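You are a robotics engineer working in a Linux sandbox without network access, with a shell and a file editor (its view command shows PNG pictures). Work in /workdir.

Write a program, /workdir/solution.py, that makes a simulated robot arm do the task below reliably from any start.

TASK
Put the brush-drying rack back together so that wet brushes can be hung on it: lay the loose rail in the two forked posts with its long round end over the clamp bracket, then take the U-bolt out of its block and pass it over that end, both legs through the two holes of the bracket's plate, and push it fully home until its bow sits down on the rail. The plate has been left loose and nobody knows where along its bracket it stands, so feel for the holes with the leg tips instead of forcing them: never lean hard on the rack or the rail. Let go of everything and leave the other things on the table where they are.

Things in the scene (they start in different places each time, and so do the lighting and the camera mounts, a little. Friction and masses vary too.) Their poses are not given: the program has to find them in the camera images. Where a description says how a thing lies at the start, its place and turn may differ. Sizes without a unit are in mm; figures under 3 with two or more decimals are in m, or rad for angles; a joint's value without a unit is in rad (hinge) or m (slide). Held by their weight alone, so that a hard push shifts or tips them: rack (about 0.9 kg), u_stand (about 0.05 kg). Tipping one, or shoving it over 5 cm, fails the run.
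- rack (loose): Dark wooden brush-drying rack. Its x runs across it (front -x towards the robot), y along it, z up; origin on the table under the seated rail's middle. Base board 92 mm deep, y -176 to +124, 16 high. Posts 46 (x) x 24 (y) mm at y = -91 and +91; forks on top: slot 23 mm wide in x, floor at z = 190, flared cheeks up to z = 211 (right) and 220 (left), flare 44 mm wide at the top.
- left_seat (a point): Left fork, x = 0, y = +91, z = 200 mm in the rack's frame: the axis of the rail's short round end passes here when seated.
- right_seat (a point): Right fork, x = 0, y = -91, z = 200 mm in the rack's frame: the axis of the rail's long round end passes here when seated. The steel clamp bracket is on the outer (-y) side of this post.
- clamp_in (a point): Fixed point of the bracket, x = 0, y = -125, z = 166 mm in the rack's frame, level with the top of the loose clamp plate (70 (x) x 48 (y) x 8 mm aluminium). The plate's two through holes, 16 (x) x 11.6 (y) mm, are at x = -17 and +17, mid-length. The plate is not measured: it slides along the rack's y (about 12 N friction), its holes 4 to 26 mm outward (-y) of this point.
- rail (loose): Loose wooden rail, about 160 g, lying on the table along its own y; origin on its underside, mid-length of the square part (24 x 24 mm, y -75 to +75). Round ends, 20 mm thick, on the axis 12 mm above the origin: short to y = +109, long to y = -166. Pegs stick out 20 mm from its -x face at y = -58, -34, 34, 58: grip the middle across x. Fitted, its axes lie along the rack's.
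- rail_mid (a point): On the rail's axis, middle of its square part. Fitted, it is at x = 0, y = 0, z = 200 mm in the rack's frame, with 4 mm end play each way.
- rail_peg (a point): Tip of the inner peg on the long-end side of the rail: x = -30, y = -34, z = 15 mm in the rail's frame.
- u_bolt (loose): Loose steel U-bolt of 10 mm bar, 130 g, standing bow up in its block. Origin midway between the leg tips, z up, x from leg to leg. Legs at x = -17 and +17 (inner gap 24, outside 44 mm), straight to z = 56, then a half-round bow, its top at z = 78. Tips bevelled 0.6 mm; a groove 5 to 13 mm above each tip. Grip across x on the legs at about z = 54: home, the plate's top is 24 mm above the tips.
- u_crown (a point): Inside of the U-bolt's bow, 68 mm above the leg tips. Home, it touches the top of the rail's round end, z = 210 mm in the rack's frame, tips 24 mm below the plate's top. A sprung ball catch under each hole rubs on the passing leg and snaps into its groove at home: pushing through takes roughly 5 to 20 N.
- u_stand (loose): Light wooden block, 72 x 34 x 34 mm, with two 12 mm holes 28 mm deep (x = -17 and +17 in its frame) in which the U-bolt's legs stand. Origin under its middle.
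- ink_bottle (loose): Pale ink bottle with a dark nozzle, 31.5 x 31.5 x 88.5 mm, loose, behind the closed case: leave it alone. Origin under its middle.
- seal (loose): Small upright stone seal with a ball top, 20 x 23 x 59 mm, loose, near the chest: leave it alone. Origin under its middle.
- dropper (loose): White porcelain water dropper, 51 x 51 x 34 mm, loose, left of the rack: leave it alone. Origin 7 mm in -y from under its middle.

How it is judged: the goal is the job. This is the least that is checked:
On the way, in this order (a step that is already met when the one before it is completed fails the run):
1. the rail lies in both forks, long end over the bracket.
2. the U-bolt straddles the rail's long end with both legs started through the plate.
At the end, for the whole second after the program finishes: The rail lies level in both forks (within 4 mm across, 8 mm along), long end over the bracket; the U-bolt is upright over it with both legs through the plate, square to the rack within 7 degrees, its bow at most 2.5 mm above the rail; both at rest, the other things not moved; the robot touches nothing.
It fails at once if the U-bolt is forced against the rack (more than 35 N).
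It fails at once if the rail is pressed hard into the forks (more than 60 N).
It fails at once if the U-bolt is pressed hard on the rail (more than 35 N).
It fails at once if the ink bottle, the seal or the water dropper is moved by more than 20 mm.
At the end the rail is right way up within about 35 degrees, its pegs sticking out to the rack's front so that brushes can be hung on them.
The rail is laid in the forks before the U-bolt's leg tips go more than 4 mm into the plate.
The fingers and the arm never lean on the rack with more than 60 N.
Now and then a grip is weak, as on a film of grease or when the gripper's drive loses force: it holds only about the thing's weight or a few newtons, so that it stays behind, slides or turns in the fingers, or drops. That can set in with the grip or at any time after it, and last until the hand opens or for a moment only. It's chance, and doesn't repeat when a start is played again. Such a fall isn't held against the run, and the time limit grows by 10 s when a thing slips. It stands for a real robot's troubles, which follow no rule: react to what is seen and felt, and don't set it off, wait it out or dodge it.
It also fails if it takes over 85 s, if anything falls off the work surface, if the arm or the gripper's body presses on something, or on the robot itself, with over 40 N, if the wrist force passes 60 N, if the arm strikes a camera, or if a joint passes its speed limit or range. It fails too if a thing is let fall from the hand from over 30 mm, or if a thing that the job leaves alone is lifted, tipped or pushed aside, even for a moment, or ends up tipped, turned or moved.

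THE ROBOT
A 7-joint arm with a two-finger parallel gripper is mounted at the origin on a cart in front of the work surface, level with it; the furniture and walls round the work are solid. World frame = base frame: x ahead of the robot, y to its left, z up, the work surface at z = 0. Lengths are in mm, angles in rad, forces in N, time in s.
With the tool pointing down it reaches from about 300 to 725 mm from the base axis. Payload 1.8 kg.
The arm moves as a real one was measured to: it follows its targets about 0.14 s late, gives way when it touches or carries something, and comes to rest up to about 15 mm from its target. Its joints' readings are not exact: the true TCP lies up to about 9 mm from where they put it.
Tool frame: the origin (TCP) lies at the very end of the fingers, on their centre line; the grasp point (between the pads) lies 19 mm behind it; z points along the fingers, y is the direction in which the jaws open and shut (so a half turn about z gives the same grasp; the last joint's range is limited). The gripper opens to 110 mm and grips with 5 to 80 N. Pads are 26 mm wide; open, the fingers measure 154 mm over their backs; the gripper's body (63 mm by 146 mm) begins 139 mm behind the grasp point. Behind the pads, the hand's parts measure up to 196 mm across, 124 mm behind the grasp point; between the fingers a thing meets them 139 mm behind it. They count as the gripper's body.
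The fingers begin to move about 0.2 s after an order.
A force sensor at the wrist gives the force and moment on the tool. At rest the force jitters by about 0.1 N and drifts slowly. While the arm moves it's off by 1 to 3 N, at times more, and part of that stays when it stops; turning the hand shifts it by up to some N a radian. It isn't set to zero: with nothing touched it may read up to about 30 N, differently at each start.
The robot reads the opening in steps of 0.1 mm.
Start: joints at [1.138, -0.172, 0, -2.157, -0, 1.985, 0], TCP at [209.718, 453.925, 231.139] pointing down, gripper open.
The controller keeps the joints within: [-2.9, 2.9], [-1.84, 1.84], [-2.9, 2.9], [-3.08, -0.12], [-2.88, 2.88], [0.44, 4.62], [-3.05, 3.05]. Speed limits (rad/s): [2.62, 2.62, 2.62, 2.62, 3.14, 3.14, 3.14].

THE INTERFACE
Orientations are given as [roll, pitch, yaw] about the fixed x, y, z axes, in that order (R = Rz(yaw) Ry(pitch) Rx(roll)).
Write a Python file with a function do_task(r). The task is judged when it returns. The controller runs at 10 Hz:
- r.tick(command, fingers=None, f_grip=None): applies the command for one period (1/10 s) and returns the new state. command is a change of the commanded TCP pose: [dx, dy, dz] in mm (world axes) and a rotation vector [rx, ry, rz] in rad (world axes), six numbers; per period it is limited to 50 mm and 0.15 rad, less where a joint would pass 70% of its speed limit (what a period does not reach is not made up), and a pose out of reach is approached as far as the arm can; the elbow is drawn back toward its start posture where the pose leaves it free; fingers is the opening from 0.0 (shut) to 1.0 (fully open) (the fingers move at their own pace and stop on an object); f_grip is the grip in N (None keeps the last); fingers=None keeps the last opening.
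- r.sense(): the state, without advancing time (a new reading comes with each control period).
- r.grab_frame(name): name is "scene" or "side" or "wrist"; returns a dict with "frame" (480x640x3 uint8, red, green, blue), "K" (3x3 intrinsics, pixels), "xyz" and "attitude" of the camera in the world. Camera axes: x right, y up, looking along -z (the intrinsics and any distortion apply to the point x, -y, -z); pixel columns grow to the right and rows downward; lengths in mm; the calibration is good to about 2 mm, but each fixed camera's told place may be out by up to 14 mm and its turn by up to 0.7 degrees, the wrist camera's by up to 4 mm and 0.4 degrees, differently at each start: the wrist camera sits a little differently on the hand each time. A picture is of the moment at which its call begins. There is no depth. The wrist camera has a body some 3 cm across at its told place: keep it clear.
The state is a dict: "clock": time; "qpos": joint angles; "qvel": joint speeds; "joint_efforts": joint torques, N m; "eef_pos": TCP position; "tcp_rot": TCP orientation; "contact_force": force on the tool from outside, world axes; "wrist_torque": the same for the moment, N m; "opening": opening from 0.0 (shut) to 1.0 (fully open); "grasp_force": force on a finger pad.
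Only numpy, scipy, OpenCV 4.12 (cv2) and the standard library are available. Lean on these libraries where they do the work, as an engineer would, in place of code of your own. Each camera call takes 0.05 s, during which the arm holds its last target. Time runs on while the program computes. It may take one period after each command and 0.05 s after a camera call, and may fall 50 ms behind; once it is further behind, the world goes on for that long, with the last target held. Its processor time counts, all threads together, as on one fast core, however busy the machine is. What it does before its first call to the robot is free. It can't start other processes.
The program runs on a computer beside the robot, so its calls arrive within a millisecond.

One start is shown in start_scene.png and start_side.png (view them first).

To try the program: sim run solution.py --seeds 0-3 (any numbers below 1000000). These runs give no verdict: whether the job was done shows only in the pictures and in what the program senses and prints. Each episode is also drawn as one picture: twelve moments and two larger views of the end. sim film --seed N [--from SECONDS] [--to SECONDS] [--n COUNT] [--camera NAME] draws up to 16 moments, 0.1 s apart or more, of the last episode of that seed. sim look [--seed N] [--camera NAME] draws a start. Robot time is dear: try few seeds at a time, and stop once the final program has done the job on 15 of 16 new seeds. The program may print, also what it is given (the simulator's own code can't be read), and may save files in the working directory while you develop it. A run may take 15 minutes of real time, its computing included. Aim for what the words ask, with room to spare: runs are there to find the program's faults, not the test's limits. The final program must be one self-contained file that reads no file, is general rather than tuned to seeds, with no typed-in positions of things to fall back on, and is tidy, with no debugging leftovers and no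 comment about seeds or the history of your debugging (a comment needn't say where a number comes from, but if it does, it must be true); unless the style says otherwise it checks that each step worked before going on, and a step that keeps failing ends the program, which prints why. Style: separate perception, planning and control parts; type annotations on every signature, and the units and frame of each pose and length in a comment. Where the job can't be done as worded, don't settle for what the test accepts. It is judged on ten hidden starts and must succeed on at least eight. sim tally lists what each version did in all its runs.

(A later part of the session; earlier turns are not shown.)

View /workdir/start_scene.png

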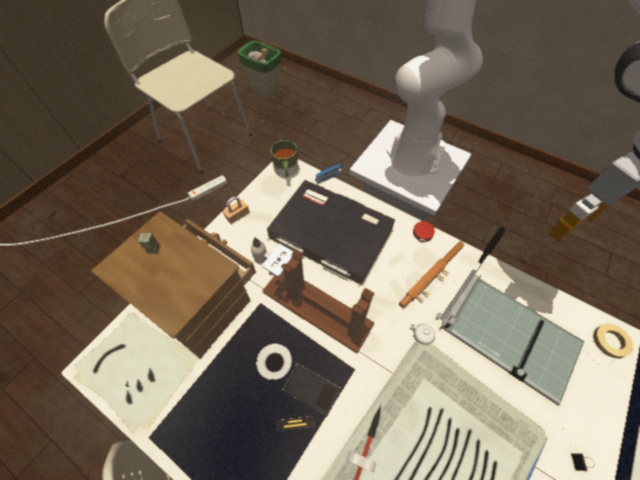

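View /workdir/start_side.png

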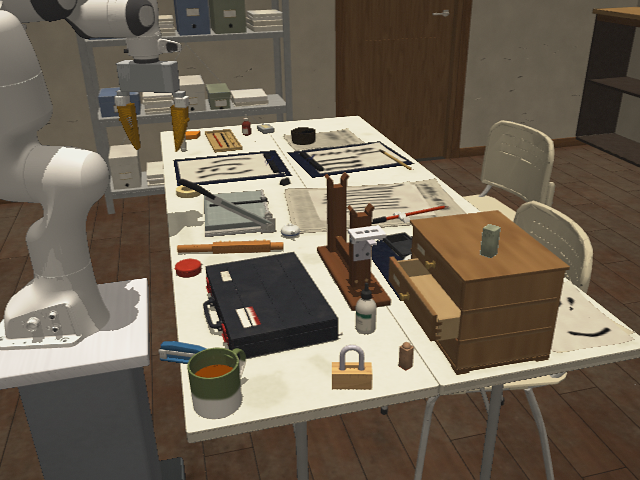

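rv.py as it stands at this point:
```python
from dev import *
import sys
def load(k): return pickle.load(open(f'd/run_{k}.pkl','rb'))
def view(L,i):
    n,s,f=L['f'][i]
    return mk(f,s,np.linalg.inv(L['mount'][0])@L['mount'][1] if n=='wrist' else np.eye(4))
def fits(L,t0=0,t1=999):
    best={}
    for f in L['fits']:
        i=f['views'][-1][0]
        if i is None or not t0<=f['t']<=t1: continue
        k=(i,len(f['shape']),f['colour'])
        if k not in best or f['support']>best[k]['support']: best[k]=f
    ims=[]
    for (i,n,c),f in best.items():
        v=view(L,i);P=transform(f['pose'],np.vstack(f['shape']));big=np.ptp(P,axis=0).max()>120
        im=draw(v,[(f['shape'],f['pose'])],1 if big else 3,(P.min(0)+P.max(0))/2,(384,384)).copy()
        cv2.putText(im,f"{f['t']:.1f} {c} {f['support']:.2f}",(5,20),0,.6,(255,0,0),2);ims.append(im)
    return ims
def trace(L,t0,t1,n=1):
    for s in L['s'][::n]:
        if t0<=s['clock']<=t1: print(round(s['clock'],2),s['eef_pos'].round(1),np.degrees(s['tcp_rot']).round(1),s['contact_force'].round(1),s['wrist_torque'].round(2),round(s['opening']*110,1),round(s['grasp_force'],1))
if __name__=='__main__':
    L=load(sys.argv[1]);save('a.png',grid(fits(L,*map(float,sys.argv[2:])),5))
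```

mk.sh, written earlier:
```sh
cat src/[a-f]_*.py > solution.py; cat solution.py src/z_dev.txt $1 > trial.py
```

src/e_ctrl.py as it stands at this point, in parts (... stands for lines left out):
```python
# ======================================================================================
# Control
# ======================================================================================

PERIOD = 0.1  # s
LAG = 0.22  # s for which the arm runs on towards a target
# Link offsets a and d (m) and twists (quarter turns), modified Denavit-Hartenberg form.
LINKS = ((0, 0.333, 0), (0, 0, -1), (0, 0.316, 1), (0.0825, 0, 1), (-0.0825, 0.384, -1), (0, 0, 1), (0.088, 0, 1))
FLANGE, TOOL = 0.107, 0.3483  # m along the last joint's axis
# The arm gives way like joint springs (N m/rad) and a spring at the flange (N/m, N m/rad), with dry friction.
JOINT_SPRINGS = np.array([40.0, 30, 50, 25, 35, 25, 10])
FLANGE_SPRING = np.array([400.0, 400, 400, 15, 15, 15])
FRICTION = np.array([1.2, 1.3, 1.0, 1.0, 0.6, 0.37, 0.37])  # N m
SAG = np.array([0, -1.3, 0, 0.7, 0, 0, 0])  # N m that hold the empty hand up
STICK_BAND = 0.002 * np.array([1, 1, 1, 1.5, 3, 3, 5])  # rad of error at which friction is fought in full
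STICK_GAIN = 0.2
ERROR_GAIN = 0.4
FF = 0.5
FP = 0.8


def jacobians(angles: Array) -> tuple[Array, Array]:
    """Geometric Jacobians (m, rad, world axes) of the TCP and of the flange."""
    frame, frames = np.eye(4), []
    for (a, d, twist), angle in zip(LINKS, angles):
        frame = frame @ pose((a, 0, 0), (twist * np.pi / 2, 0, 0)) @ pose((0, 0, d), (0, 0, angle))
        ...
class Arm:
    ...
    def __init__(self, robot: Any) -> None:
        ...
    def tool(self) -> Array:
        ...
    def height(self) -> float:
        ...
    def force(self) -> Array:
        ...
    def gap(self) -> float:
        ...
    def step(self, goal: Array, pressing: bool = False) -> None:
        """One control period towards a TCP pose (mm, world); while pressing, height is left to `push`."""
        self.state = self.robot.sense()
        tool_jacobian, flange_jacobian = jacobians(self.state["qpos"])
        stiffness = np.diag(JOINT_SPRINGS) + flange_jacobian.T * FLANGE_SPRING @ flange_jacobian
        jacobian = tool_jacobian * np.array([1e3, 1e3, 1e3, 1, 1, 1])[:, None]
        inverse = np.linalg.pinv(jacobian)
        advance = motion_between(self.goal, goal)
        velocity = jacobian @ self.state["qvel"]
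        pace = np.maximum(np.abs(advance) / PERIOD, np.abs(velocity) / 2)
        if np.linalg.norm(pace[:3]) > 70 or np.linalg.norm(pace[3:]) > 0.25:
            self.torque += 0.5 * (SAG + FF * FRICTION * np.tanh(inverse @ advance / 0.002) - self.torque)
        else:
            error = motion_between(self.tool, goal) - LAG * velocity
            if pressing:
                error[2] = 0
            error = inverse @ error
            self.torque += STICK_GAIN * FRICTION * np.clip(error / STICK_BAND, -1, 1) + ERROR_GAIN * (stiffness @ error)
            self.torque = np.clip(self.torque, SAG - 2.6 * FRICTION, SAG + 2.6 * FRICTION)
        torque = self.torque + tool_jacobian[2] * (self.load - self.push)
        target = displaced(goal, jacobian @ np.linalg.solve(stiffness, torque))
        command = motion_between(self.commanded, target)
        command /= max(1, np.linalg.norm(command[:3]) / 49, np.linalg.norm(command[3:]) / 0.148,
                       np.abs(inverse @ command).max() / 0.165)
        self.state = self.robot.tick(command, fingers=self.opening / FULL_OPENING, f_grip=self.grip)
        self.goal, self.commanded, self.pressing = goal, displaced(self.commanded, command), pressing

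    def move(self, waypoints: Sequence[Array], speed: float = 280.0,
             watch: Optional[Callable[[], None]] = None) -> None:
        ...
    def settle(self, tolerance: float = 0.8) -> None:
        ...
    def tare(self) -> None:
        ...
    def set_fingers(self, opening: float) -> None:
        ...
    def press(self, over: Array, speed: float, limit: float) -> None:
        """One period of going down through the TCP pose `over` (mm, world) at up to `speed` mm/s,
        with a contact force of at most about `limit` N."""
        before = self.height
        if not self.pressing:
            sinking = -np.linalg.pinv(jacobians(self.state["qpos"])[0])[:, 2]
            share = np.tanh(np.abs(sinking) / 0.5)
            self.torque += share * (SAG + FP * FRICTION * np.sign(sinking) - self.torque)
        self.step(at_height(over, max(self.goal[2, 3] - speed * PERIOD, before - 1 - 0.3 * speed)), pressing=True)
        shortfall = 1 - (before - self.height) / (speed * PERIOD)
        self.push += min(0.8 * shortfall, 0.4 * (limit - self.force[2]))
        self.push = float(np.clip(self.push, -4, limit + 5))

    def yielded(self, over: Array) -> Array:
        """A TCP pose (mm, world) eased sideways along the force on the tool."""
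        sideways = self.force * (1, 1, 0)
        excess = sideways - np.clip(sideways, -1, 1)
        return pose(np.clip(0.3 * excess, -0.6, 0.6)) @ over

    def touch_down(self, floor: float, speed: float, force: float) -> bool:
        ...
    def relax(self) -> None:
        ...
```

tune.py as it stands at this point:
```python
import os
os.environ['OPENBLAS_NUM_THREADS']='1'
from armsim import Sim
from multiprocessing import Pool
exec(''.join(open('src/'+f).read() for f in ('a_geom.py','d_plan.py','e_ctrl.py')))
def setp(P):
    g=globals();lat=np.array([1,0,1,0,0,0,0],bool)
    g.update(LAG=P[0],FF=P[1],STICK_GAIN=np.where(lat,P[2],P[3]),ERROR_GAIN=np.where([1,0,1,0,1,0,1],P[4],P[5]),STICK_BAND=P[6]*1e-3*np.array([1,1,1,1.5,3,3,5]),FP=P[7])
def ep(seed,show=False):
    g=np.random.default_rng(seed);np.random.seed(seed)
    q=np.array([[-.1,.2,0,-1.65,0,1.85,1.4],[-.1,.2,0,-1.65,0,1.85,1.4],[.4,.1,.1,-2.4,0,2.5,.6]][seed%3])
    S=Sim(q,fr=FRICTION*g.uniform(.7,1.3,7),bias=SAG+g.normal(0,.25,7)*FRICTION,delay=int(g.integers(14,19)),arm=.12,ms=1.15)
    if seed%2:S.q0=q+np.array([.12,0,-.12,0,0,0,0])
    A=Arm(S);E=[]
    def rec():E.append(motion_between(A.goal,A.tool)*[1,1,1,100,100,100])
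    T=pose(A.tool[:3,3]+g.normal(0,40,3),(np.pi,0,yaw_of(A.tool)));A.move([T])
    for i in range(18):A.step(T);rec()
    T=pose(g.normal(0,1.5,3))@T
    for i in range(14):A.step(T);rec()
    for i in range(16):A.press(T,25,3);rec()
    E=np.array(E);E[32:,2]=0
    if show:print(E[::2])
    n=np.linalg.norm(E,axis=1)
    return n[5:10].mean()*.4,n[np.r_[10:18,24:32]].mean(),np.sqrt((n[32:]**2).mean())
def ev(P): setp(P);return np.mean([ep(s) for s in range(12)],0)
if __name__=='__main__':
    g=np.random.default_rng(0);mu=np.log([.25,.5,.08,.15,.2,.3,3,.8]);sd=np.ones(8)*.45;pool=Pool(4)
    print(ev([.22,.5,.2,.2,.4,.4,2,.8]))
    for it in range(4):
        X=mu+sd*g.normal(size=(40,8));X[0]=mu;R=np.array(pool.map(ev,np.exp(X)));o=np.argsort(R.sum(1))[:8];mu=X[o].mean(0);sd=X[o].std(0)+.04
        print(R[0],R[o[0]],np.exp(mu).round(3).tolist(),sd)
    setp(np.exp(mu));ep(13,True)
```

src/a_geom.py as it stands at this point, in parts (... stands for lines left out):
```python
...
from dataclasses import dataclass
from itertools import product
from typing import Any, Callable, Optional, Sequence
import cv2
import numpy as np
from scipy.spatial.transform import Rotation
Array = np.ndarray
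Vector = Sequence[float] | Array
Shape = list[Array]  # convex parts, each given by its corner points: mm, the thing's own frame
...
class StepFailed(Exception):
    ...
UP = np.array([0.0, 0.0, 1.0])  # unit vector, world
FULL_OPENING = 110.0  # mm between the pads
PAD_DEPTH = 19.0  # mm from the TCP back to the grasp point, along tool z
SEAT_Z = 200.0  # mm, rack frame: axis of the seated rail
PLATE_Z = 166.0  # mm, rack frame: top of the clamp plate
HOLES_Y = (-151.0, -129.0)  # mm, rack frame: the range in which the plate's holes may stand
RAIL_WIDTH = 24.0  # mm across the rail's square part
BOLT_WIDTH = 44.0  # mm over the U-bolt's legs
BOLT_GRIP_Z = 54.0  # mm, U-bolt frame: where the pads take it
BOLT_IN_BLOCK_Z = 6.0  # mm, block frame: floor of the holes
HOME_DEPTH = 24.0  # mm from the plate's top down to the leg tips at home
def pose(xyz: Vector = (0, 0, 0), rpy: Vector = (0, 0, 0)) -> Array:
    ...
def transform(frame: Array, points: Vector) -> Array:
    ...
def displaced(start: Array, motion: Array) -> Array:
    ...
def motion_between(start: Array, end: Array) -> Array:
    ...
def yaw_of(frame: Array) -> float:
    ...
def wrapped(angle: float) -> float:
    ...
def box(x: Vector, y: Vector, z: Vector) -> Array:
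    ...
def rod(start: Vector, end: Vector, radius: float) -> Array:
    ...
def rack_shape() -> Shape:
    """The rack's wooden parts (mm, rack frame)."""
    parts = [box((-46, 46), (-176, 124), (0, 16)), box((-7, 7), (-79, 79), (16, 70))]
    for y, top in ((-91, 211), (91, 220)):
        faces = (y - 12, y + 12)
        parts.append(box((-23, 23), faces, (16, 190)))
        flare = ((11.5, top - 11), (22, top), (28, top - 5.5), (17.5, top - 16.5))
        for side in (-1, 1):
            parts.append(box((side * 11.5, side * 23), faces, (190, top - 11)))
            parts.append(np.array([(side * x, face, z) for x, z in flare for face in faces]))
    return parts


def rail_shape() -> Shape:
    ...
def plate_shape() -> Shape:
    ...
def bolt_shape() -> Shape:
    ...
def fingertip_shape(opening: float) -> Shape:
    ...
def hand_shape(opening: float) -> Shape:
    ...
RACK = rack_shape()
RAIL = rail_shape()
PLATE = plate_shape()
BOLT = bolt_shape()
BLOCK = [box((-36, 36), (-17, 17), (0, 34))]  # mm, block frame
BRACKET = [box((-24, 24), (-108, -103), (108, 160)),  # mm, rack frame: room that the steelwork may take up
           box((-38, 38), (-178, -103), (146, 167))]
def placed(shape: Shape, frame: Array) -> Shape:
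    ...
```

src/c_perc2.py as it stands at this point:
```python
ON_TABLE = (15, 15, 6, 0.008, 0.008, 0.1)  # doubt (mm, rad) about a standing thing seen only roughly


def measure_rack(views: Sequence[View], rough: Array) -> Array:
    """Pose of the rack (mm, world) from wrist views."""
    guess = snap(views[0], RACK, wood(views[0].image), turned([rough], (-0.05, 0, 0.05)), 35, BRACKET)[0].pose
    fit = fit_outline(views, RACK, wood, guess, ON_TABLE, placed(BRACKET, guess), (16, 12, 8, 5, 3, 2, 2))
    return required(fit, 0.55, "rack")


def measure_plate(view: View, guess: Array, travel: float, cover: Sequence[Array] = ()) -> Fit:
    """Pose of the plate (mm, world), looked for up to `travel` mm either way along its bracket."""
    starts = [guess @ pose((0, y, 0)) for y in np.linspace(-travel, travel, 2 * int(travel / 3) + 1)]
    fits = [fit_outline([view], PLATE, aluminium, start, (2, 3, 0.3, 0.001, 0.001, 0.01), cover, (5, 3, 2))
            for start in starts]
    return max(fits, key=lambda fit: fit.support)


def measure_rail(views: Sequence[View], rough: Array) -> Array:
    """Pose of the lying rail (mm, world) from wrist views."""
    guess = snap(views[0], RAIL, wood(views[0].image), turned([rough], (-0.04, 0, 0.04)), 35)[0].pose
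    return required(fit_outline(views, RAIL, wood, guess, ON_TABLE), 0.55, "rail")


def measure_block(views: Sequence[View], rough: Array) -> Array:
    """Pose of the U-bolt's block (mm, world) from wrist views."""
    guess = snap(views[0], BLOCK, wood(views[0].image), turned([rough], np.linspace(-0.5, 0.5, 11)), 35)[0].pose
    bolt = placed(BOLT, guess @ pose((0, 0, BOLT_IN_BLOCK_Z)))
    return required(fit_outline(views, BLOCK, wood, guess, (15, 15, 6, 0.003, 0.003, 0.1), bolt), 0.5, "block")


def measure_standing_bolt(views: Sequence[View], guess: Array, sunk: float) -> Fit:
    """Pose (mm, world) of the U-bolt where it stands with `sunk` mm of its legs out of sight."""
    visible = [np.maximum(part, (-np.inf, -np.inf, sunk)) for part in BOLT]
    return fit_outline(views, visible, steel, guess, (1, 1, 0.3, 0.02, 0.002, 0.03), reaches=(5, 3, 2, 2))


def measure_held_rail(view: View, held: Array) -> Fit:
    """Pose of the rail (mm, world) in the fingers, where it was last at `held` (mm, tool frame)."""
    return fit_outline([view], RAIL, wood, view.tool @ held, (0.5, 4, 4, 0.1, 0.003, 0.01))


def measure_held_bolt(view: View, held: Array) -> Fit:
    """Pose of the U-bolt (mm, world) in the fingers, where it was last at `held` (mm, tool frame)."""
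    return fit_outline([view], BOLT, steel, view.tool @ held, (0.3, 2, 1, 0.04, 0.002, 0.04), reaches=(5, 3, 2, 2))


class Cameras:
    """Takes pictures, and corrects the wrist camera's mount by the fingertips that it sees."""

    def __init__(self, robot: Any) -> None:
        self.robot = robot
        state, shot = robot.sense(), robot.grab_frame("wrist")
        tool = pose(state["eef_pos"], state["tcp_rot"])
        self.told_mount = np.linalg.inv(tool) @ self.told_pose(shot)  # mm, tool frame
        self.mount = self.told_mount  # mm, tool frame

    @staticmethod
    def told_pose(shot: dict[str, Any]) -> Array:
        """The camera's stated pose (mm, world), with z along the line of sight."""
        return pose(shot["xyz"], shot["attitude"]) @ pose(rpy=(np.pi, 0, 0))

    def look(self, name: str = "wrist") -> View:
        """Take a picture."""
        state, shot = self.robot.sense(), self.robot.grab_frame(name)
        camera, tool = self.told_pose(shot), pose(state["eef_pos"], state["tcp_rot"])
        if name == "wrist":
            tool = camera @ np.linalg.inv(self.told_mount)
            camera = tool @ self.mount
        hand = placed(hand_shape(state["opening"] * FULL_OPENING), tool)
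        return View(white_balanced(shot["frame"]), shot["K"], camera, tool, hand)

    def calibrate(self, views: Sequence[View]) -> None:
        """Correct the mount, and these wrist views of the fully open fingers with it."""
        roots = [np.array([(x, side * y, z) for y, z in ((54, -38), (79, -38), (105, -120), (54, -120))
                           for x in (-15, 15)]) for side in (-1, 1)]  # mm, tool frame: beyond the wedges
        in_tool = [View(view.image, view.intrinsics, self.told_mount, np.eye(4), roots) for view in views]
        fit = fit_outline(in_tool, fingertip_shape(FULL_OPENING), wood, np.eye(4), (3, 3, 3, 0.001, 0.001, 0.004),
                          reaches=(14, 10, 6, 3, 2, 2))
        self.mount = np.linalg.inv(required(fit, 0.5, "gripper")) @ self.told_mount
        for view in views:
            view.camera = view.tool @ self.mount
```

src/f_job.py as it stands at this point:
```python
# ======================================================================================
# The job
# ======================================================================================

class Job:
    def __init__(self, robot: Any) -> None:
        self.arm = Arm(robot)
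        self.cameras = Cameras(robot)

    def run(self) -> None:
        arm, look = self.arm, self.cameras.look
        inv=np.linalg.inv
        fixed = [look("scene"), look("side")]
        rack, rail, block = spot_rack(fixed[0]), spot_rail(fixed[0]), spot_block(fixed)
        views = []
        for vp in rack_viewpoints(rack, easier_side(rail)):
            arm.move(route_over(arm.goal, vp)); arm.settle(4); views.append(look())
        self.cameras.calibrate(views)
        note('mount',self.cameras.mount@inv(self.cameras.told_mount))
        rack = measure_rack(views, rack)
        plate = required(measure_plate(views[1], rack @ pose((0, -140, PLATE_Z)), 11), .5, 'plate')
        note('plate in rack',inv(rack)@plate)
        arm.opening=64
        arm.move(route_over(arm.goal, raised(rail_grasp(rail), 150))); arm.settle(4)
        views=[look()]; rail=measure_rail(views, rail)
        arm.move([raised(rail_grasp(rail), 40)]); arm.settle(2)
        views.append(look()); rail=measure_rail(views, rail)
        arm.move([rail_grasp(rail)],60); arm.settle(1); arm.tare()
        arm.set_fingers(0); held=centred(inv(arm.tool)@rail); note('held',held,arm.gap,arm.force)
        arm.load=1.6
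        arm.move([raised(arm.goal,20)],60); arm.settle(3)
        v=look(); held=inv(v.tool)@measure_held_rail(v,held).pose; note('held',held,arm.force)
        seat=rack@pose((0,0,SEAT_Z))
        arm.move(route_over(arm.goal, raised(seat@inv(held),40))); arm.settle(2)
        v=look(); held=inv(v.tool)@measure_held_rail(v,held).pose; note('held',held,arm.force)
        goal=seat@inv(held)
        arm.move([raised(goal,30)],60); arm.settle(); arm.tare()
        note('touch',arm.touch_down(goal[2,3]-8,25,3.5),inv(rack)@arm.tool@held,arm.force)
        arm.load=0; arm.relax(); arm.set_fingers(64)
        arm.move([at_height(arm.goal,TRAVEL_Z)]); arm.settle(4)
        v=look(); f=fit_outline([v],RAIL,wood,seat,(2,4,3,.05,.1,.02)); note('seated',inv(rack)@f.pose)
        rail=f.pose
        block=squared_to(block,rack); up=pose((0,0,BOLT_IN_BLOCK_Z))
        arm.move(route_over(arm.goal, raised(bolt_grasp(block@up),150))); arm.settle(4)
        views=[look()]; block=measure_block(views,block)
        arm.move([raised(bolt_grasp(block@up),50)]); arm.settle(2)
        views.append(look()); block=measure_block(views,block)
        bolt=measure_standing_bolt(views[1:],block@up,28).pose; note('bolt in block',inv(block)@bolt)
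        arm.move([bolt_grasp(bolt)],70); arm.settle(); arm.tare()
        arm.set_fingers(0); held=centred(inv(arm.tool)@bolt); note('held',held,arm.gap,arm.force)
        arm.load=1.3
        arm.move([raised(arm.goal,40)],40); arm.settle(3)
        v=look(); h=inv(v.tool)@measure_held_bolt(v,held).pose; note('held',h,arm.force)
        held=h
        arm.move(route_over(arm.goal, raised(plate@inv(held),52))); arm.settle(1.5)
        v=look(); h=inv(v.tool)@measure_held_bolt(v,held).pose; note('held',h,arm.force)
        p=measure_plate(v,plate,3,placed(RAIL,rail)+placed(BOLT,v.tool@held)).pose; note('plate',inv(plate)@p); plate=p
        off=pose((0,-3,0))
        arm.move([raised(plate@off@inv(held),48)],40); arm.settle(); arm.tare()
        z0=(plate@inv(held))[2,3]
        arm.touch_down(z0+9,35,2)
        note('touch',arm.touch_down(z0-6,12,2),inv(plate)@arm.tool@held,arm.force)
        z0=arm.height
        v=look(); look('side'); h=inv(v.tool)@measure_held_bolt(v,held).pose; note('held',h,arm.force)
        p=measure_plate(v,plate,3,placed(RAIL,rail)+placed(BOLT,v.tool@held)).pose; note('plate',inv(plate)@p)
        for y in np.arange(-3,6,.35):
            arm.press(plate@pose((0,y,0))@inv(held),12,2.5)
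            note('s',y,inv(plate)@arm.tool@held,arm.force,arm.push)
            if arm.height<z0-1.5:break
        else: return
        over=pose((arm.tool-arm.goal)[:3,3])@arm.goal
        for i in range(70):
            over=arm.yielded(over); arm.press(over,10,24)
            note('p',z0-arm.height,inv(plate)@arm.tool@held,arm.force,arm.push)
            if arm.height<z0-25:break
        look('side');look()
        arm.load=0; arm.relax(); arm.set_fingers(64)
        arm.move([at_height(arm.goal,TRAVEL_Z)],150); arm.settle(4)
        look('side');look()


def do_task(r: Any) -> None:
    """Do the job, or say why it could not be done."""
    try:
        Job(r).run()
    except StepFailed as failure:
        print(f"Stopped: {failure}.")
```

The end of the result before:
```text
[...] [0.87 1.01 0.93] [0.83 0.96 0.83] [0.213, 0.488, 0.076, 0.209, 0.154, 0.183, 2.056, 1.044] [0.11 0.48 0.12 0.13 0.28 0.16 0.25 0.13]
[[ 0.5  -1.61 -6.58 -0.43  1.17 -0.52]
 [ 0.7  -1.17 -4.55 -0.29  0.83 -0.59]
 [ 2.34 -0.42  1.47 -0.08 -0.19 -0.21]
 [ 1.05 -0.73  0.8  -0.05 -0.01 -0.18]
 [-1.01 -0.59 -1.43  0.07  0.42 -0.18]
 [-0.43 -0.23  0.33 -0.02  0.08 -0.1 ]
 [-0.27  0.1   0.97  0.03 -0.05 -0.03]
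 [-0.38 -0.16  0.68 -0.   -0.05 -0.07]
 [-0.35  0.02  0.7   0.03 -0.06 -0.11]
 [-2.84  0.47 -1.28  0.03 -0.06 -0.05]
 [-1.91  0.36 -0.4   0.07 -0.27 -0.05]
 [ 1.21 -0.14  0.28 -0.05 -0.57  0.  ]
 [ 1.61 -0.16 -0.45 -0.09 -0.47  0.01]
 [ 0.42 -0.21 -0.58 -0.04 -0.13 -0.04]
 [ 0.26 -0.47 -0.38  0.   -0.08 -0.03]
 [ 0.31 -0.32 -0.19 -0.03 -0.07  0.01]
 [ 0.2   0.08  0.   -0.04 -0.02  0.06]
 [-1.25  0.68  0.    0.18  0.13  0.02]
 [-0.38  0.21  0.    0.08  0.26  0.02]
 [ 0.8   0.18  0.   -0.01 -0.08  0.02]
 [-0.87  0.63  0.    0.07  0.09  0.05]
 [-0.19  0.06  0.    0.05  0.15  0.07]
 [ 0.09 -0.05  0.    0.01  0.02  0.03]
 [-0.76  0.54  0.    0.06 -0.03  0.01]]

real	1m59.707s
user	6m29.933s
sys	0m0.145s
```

```bash
cd /workdir; python3 - <<'E'
s=open('src/e_ctrl.py').read()
s=s.replace("""            self.torque += 0.5 * (SAG + FF * FRICTION * np.tanh(inverse @ advance / 0.002) - self.torque)
""","""            self.torque += 0.5 * (SAG - self.torque)
            assist = FF * FRICTION * np.tanh(inverse @ advance / 0.002)
""")
s=s.replace("""            self.torque = np.clip(""","""            assist = ASSIST * FRICTION * np.tanh(error / ABAND)
            self.torque = np.clip(""").replace("torque = self.torque + tool","torque = self.torque + assist + tool")
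open('src/e_ctrl.py','w').write(s)
s=open('tune.py').read()
s=s.replace("FP=P[7])","FP=P[7],ASSIST=np.where(lat,P[8],P[9]),ABAND=P[10]*1e-3*np.array([1,1,1,1.5,3,3,5]))").replace("[.25,.5,.08,.15,.2,.3,3,.8]","[.22,.7,.06,.12,.12,.12,2,.9,.3,.5,3]").replace("np.ones(8)","np.ones(11)").replace("(40,8)","(48,11)").replace("range(4)","range(6)").replace("    print(ev([.22,.5,.2,.2,.4,.4,2,.8]))\n","")
open('tune.py','w').write(s)
E
time python3 tune.py
```

```text
[0.75 0.95 0.9 ] [0.64 0.8  0.84] [0.172, 0.781, 0.067, 0.159, 0.131, 0.133, 1.61, 1.048, 0.231, 0.524, 2.97] [0.25 0.49 0.47 0.35 0.43 0.39 0.45 0.43 0.48 0.43 0.39]
[0.64 0.83 0.82] [0.71 0.77 0.76] [0.154, 0.763, 0.048, 0.151, 0.119, 0.124, 1.285, 1.004, 0.204, 0.638, 2.733] [0.16 0.2  0.54 0.22 0.34 0.28 0.34 0.15 0.41 0.37 0.24]
[0.65 0.81 0.88] [0.57 0.67 0.9 ] [0.156, 0.766, 0.058, 0.168, 0.123, 0.12, 1.146, 1.061, 0.165, 0.743, 3.137] [0.13 0.31 0.45 0.17 0.37 0.28 0.35 0.15 0.59 0.31 0.25]
[0.62 0.75 0.84] [0.59 0.69 0.86] [0.158, 0.731, 0.056, 0.167, 0.135, 0.118, 1.143, 1.051, 0.151, 0.826, 3.714] [0.11 0.32 0.73 0.15 0.3  0.34 0.35 0.19 0.74 0.19 0.24]
[0.63 0.74 0.86] [0.54 0.68 0.84] [0.156, 0.84, 0.047, 0.168, 0.158, 0.09, 1.04, 0.982, 0.166, 0.89, 4.327] [0.11 0.34 0.54 0.16 0.39 0.28 0.15 0.19 0.82 0.19 0.17]
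[0.57 0.77 0.84] [0.52 0.7  0.81] [0.154, 0.901, 0.05, 0.175, 0.167, 0.087, 0.972, 0.974, 0.193, 0.906, 4.594] [0.11 0.28 0.49 0.14 0.27 0.23 0.19 0.17 0.88 0.18 0.16]
[[-0.62 -1.94 -6.29 -0.37  1.    0.04]
 [ 1.24 -0.84 -1.15 -0.04  0.08 -0.18]
 [ 1.93 -0.89  1.99 -0.09 -0.43 -0.18]
 [ 0.87 -0.02  0.78 -0.05 -0.17 -0.07]
 [ 0.63  0.59  0.45  0.07 -0.12 -0.13]
 [-0.24 -0.19 -0.32 -0.02  0.06 -0.17]
 [-0.18  0.18 -0.31  0.05  0.05 -0.05]
 [-0.17  0.21 -0.28 -0.02  0.06 -0.03]
 [-0.19  0.01 -0.26  0.04  0.04 -0.08]
 [-2.6   0.29 -2.12 -0.01  0.02 -0.04]
 [-0.41  0.3   1.53  0.07 -0.36  0.  ]
 [-0.07  0.17  1.47 -0.   -0.36  0.02]
 [ 0.31 -0.08  0.41 -0.05 -0.15  0.01]
 [ 0.1  -0.16  0.38  0.   -0.1  -0.04]
 [-0.04 -0.35  0.37 -0.   -0.07 -0.03]
 [-0.01 -0.12  0.38 -0.01 -0.07 -0.01]
 [ 0.22  0.04  0.   -0.03 -0.02  0.02]
 [-1.23  0.51  0.    0.13  0.23  0.03]
 [ 0.11  0.16  0.    0.01  0.01  0.05]
 [-0.96  0.55  0.    0.11  0.23 -0.01]
 [ 0.71  0.18  0.    0.03 -0.27  0.01]
 [-0.22  0.17  0.    0.03  0.18  0.06]
 [-1.15  0.06  0.   -0.01 -0.03  0.04]
 [ 0.52  0.22  0.    0.1  -0.04 -0.06]]

real	2m52.738s
user	11m17.934s
sys	0m0.214s
```

```bash
cd /workdir; cat > ed.py <<'E'
def rep(f,*pairs):
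    s=open('src/'+f).read()
    for a,b in zip(pairs[::2],pairs[1::2]):
        assert a in s,(f,a)
        s=s.replace(a,b)
    open('src/'+f,'w').write(s)
E
python3 - <<'E'
from ed import rep
rep('e_ctrl.py',"LAG = 0.22","LAG = 0.17","STICK_BAND = 0.002 *","STICK_BAND = 0.0012 *","STICK_GAIN = 0.2\nERROR_GAIN = 0.4\nFF = 0.5\nFP = 0.8\n",
"""STICK_GAIN = np.array([0.05, 0.15, 0.05, 0.15, 0.15, 0.15, 0.15])  # share of the friction added each period
ASSIST = np.array([0.2, 0.75, 0.2, 0.75, 0.75, 0.75, 0.75])  # share of the friction added at once
ERROR_GAIN = 0.12  # share of the spring torque added each period
""","FF * FRICTION","0.8 * FRICTION","FP * FRICTION","FRICTION","error / ABAND","error / (4 * STICK_BAND)","ERROR_GAIN * (stiffness @ error)","ERROR_GAIN * stiffness @ error","np.clip(sideways, -1, 1)","np.clip(sideways, -0.7, 0.7)")
rep('a_geom.py',"    parts = [box((-46, 46), (-176, 124), (0, 16)), box(","    board = np.vstack([box((-46, 46), (-176, 124), (3, 13)), box((-43, 43), (-173, 121), (0, 16))])\n    parts = [board, box(")
rep('c_perc2.py',"(2, 3, 0.3, 0.001, 0.001, 0.01)","(2, 3, 3, 0.001, 0.001, 0.003)","fit_outline(views, BLOCK","fit_outline(views[-1:], BLOCK","fit_outline(views, RAIL, wood, guess","fit_outline(views[-1:], RAIL, wood, guess","(0.3, 2, 1, 0.04","(0.3, 2, 0.5, 0.04")
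rep('f_job.py',"        arm.opening=64\n","        arm.opening=64\n        rack=raised(rack,(inv(rack)@plate)[2,3]-PLATE_Z)\n",
"seat=rack@pose((0,0,SEAT_Z))","seat=rack@pose((-.5,0,SEAT_Z),(0,.17,0))",
"z0+9,35","z0+11,35","note('plate',inv(plate)@p); plate=p","note('plate',inv(plate)@p); plate=p",
"off=pose((0,-3,0))","off=pose((0,-3.5,0))","np.arange(-3,6","np.arange(-3.5,6",
"        over=pose((arm.tool-arm.goal)","        over=pose((arm.tool-arm.goal)")
E
sh mk.sh; sim run trial.py --seeds 1
```

```text
seed 1: ran (43.13 s, 0.33 s of it while the program computed)
  peaks (forces smoothed over 0.04 s; joint_speed as a share of its limit): {'wrist_N': 4.52, 'joint_speed': 0.54}
  printed:
    5.1 mount [ 2.5  3.1  2.4 -0.   0.   0.1]
    5.2 plate in rack [  -0.1 -145.1  166.3    0.     0.    -0.1]
    11.5 held [ 11.   0.  -8. 180.  -0.  90.] 21.71 [-0.3 -0.3  0.5]
    12.4 held [  11.3    0.2   -6.7 -173.2    0.1   90.2] [-0.1 -0.3 -2.2]
    16.0 held [  11.4    0.    -7.1 -171.     0.1   90.2] [ 0.9  0.6 -1.9]
    18.5 touch True [ -1.    0.1 201.1  -0.1   9.8   0. ] [-1.1  0.3  5. ]
    19.9 seated [ -2.2   0.8 202.1   0.4   3.8   0.1]
    25.9 bolt in block [-0.   0.3  6.   0.2  0.  -0.6]
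    28.3 held [  0.3   0.   34.9 179.9  -0.1 -89.9] 38.45 [ 0.  -0.2  0.9]
    29.6 held [  0.    0.4  34.7 179.8  -0.1 -90.1] [ 0.4 -0.1 -0.8]
    32.4 held [  0.4   0.4  34.7 179.5  -0.1 -90.8] [-0.1 -0.  -1.3]
    32.4 plate [-0.   1.5  1.7  0.   0.  -0. ]
    36.2 touch True [ 0.1 -3.5  0.5 -0.  -0.1 -0. ] [-0.3  0.3  2.8]
    36.3 held [  0.3   0.4  34.7 179.5  -0.1 -90.4] [-0.3  0.3  2.8]
    36.3 plate [-0.5 -0.3  1.6 -0.  -0.   0. ]
    36.4 s -3.5 [ 0.1 -3.4  0.5 -0.  -0.  -0. ] [-0.5  0.2  2.8] 0.45
    36.5 s -3.15 [ 0.1 -3.5  0.5 -0.  -0.  -0. ] [-0.6  0.4  3. ] 0.24
    36.6 s -2.8 [ 0.1 -3.4  0.5 -0.  -0.   0. ] [-0.9  0.3  3.1] 0.0
    36.7 s -2.45 [ 0.2 -3.3  0.5 -0.1 -0.   0. ] [-0.7  0.1  3.1] -0.24
    36.8 s -2.1 [ 0.2 -3.1  0.5 -0.1 -0.   0. ] [-0.8 -0.4  2.8] -0.37
    36.9 s -1.75 [ 0.4 -2.9  0.5 -0.1 -0.1  0. ] [-0.4 -0.1  2.5] -0.38
    37.0 s -1.4 [ 0.6 -2.6  0.5 -0.1 -0.1  0.1] [-0.3 -0.5  2.3] -0.28
    37.1 s -1.05 [ 0.8 -2.1  0.5 -0.  -0.1  0.1] [-0.2 -0.3  1.7] 0.02
    37.2 s -0.7 [ 0.9 -1.5  0.4 -0.  -0.1  0.1] [-0.3 -0.4  2.6] -0.02
    37.3 s -0.35 [ 0.9 -1.4  0.3 -0.  -0.1  0.1] [-0.1 -0.3  2.7] -0.12
    37.4 s 0.0 [ 0.8 -1.3  0.3 -0.1 -0.1  0.1] [ 0.1 -0.3  2.7] -0.19
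    37.5 s 0.35 [ 0.6 -0.2 -0.   0.  -0.1  0.2] [ 0.7 -0.1  0.2] 0.36
    37.6 s 0.7 [-0.4  1.4 -1.6  0.1  0.1  0.2] [0.4 0.8 0.4] 0.1
    37.7 p 4.11 [-0.8  2.1 -3.6  0.1  0.1  0.3] [0.2 0.2 0.1] -0.69
    37.8 p 5.85 [-0.6  1.7 -5.3  0.1  0.   0.2] [ 0.1 -0.3  0.2] -1.28
    37.9 p 6.36 [-1.   1.6 -5.8  0.1  0.1  0.2] [-0.2  0.1  0. ] -0.89
    38.0 p 6.22 [-0.4  1.5 -5.7  0.  -0.   0.3] [ 0.  -0.1  0.2] 0.03
    38.1 p 6.42 [-0.5  1.7 -5.9  0.   0.   0.3] [ 0.3 -0.   0.2] 0.66
    38.2 p 7.39 [-1.1  1.7 -6.9  0.   0.1  0.2] [ 0.7 -0.  -0.2] 0.69
    38.3 p 8.77 [-1.6  1.6 -8.2  0.   0.1  0.2] [ 0.1 -0.2  0.3] 0.39
    38.4 p 9.63 [-1.5  1.6 -9.1  0.   0.1  0.2] [-0.1  0.2  0.2] 0.5
    38.5 p 10.13 [-0.9  1.6 -9.6 -0.   0.   0.1] [0.4 0.1 0.2] 0.9
    38.6 p 10.81 [ -0.7   1.6 -10.3  -0.    0.    0.1] [0.3 0.3 0. ] 1.15
    38.7 p 11.82 [ -0.9   1.6 -11.3   0.    0.    0.1] [0.1 0.2 0.4] 1.15
    38.8 p 13.11 [ -1.    1.5 -12.6   0.    0.    0.1] [0.  0.1 0.6] 0.91
    38.9 p 13.79 [ -0.8   1.4 -13.3   0.    0.    0. ] [-0.3  0.3  1.8] 1.17
    39.0 p 13.82 [ -0.8   1.3 -13.3   0.    0.    0. ] [-0.4  0.4  1.7] 1.95
    39.1 p 13.92 [ -0.8   1.3 -13.4   0.    0.    0. ] [-0.5  0.1  2.1] 2.66
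    39.2 p 14.32 [ -0.8   1.3 -13.8   0.    0.1   0. ] [-0.6  0.4  2.8] 3.15
    39.3 p 14.96 [ -1.    1.2 -14.4   0.    0.1  -0. ] [-0.3  0.7  2.4] 3.43
    39.4 p 15.95 [ -0.8   1.5 -15.4   0.    0.   -0. ] [-0.3  0.3  3.5] 3.44
    39.5 p 16.55 [ -0.6   1.5 -16.    0.    0.   -0. ] [-0.4 -0.1  4. ] 3.76
    39.6 p 16.93 [ -0.7   1.4 -16.4   0.    0.   -0. ] [ 0.1 -0.1  3.5] 4.26
    39.7 p 17.74 [ -0.7   1.5 -17.2   0.    0.   -0. ] [-0.2  0.5  3.3] 4.41
    39.8 p 19.81 [ -0.9   1.5 -19.3   0.    0.1  -0. ] [-0.3  0.3  0.1] 3.55
    39.9 p 24.12 [ -1.    1.4 -23.6   0.1   0.1  -0. ] [-0.6 -1.3  3.9] 0.91
    40.0 p 25.22 [ -0.8   1.1 -24.7   0.    0.   -0.1] [-0.7 -0.1  3.9] 0.83
    log 907.35
seed 1 drawn, picture: /workdir/pics/film_19_1.png
1 run
```

```bash
cd /workdir; python3 -c "
from rv import *
L=load('907.35');trace(L,10.8,13.2);trace(L,27.8,29);trace(L,39.7,41.3)
print([(n,round(s['clock'],1)) for n,s,f in L['f']])
save('b.png',np.hstack([draw(view(L,i),[],5,[630,-105,185],(480,800)) for i in (-4,-3,-2,-1)]))"
```

View /workdir/pics/film_19_1.png

View /workdir/b.png

```text
10.88 [399.2 210.2   6.8] [179.8  -0.4   1. ] [ 0.1 -4.6 -1.9] [ 0.04  0.   -0.08] 64.0 0.0
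10.98 [399.3 210.4   6.6] [179.8  -0.4   1. ] [ 0.1 -4.5 -1.7] [ 0.04 -0.   -0.07] 64.0 0.0
11.08 [399.  210.4   6.2] [179.8  -0.4   1. ] [-0.4 -4.3 -1.4] [ 0.04  0.   -0.06] 64.0 0.0
11.18 [399.  210.2   6. ] [179.8  -0.4   1. ] [ 0.  -4.4 -1.8] [ 0.04 -0.01 -0.07] 64.0 0.0
11.28 [399.1 210.1   6. ] [179.8  -0.4   0.9] [ 0.1 -4.4 -1.9] [ 0.04  0.   -0.07] 38.1 0.0
11.38 [399.2 210.1   6.1] [179.8  -0.4   0.9] [-0.  -4.6 -1.9] [ 0.03  0.07 -0.08] 21.7 40.0
11.48 [399.2 210.1   6.1] [179.8  -0.4   0.9] [-0.2 -4.6 -1.4] [ 0.01  0.08 -0.08] 21.7 40.0
11.58 [399.2 210.1   6.1] [179.8  -0.4   1. ] [-0.1 -4.6 -2.6] [ 0.    0.09 -0.07] 21.7 30.0
11.68 [399.6 210.3   6.3] [179.8  -0.5   1. ] [-0.5 -5.  -4.3] [ 0.03  0.04 -0.07] 21.7 29.7
11.78 [400.5 210.7   7.4] [179.8  -0.5   1. ] [ 0.3 -4.3 -4.8] [ 0.06 -0.03 -0.07] 21.7 29.7
11.88 [400.5 210.4  10.5] [179.6  -0.3   0.9] [-0.4 -3.9 -3.9] [ 0.07 -0.04 -0.07] 21.6 29.7
11.98 [400.  209.8  15.9] [179.6  -0.3   1. ] [ 0.4 -5.5 -4.4] [ 0.05  0.   -0.08] 21.6 29.7
12.08 [400.5 209.9  22.4] [179.6  -0.5   1. ] [ 0.4 -4.4 -4.8] [ 0.03  0.04 -0.07] 21.6 29.7
12.18 [402.3 210.8  26.4] [179.7  -0.9   1. ] [ 0.2 -4.  -2.6] [ 0.1  -0.09 -0.07] 21.6 29.7
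12.28 [402.2 210.6  26.6] [179.7  -0.8   1. ] [ 0.1 -4.3 -4. ] [ 0.06 -0.01 -0.07] 21.6 29.7
12.38 [401.4 210.   26.3] [179.6  -0.7   1. ] [-0.  -4.6 -4.1] [ 0.04  0.02 -0.07] 21.6 29.7
12.53 [400.4 209.6  26.3] [179.6  -0.5   0.9] [-0.  -4.4 -4.1] [ 0.09 -0.06 -0.07] 21.6 29.7
12.63 [398.1 208.6  29.1] [179.4  -0.1   0.8] [-0.6 -4.5 -4.9] [ 0.05  0.05 -0.07] 21.5 29.7
12.73 [397.3 207.8  40.3] [179.1   0.3   0.9] [-1.  -5.6 -5.2] [ 0.07  0.04 -0.07] 21.0 40.0
12.83 [399.5 207.8  63.2] [178.8   0.6   0.9] [ 0.2 -4.2 -6.2] [ 0.1  -0.04 -0.07] 21.0 40.0
12.93 [402.7 208.3  97.7] [178.7   0.6   0.8] [ 2.5 -3.7 -4.2] [ 0.13 -0.12 -0.07] 21.0 40.0
13.03 [405.1 208.6 140.5] [178.7   0.4   0.7] [-0.6 -4.  -2.9] [ 0.14 -0.15 -0.07] 21.0 40.0
13.13 [405.5 208.3 185.8] [178.8  -0.    0.7] [ 1.2 -1.4 -1.3] [ 0.13 -0.1  -0.07] 21.0 40.0
27.83 [ 431.9 -354.8   44.3] [-179.5    0.4  -84.1] [-0.3 -3.3 -1.9] [-0.  -0.1 -0. ] 64.0 0.0
27.93 [ 431.9 -354.7   44.3] [-179.5    0.4  -84.1] [-0.3 -3.3 -1.8] [-0.01 -0.11  0.  ] 64.0 0.0
28.03 [ 431.8 -354.8   44.3] [-179.5    0.4  -84.1] [-0.3 -3.4 -1.6] [-0.01 -0.09  0.  ] 64.0 0.0
28.13 [ 431.8 -354.8   44.2] [-179.5    0.4  -84.2] [-0.1 -2.9 -1.4] [ 0.04 -0.18 -0.01] 39.0 42.7
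28.23 [ 431.8 -354.8   44.1] [-179.4    0.4  -84.2] [-0.5 -3.4 -1.2] [-0.01 -0.02  0.02] 38.5 40.0
28.33 [ 431.8 -354.8   44.1] [-179.4    0.4  -84.2] [-0.4 -3.6 -1. ] [-0.02  0.    0.01] 38.5 40.0
28.43 [ 431.8 -354.8   44.1] [-179.4    0.4  -84.2] [-0.7 -3.6 -1.1] [-0.02  0.    0.01] 38.5 40.0
28.53 [ 431.8 -354.8   44.2] [-179.4    0.4  -84.2] [-0.5 -3.5 -2. ] [-0.02 -0.02  0.01] 38.5 40.0
28.63 [ 432.3 -354.9   44.5] [-179.4    0.4  -84.3] [-0.6 -3.7 -3.7] [-0.03 -0.1   0.  ] 38.5 40.0
28.73 [ 432.9 -354.7   46.8] [-179.4    0.5  -84.3] [-1.  -3.4 -3.8] [-0.03 -0.07  0.  ] 38.5 40.0
28.83 [ 433.  -354.4   52.1] [-179.5    0.6  -84.4] [-0.  -3.1 -3.7] [-0.05 -0.11  0.  ] 38.5 40.0
28.93 [ 432.6 -354.2   59.8] [-179.4    0.6  -84.4] [-0.7 -3.8 -3. ] [-0.04 -0.13  0.01] 38.5 40.0
39.73 [ 626.9 -101.5  187.2] [-179.5    0.3  -79.9] [-0.7 -3.2  0.2] [-0.08 -0.04 -0.01] 38.5 40.0
39.83 [ 626.7 -101.5  185.1] [-179.5    0.3  -79.9] [-0.8 -3.5 -3. ] [-0.12 -0.2  -0.01] 38.5 40.0
39.93 [ 626.7 -101.6  180.8] [-179.6    0.3  -79.9] [-1.1 -5.   0.7] [-0.29  0.15  0.  ] 38.5 40.0
40.03 [ 627.  -101.8  179.7] [-179.5    0.3  -79.9] [-1.1 -3.8  0.8] [0.02 0.29 0.01] 38.5 40.0
40.23 [ 627.1 -101.7  180.2] [-179.4    0.3  -79.9] [-1.8 -2.9  0.7] [0.11 0.38 0.  ] 38.5 40.0
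40.33 [ 627.1 -101.8  180.2] [-179.4    0.3  -79.9] [-1.8 -3.1  0.4] [ 0.15  0.33 -0.  ] 38.5 40.0
40.43 [ 627.1 -101.9  180.2] [-179.5    0.2  -79.9] [-0.2 -3.5 -1.6] [-0.   -0.14 -0.  ] 58.2 0.0
40.53 [ 627.  -102.2  180.2] [-179.5    0.2  -79.9] [-0.6 -3.4 -1.6] [ 0.  -0.1  0. ] 63.3 0.0
40.63 [ 627.  -102.3  180.2] [-179.5    0.2  -79.9] [-0.4 -3.6 -1.7] [-0.   -0.12  0.01] 63.9 0.0
40.73 [ 627.  -102.3  180.2] [-179.5    0.2  -79.9] [-0.4 -3.7 -2. ] [ 0.01 -0.09 -0.  ] 64.0 0.0
40.83 [ 627.  -102.1  180.2] [-179.5    0.2  -79.9] [-0.4 -3.2 -1.9] [ 0.01 -0.11 -0.  ] 64.0 0.0
40.93 [ 626.9 -102.   181.3] [-179.5    0.3  -79.9] [-0.8 -3.7 -2.5] [ 0.01 -0.11 -0.  ] 64.0 0.0
41.03 [ 626.5 -101.9  186.8] [-179.8    0.3  -79.9] [ 0.4 -2.9 -2.9] [ 0.01 -0.12 -0.  ] 64.0 0.0
41.13 [ 626.6 -102.1  198.8] [-179.9    0.4  -79.9] [ 0.8 -3.4 -2.3] [ 0.01 -0.14 -0.  ] 64.0 0.0
41.23 [ 626.7 -102.3  216.5] [-179.9    0.4  -79.9] [-0.1 -4.5 -3.3] [ 0.01 -0.15 -0.  ] 64.0 0.0
[('wrist', 0.0), ('scene', 0.1), ('side', 0.1), ('wrist', 3.4), ('wrist', 5.1), ('wrist', 8.2), ('wrist', 9.3), ('wrist', 12.4), ('wrist', 15.9), ('wrist', 19.9), ('wrist', 24.7), ('wrist', 25.9), ('wrist', 29.5), ('wrist', 32.4), ('wrist', 36.2), ('side', 36.3), ('side', 40.0), ('wrist', 40.1), ('side', 41.7), ('wrist', 41.8)]
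```

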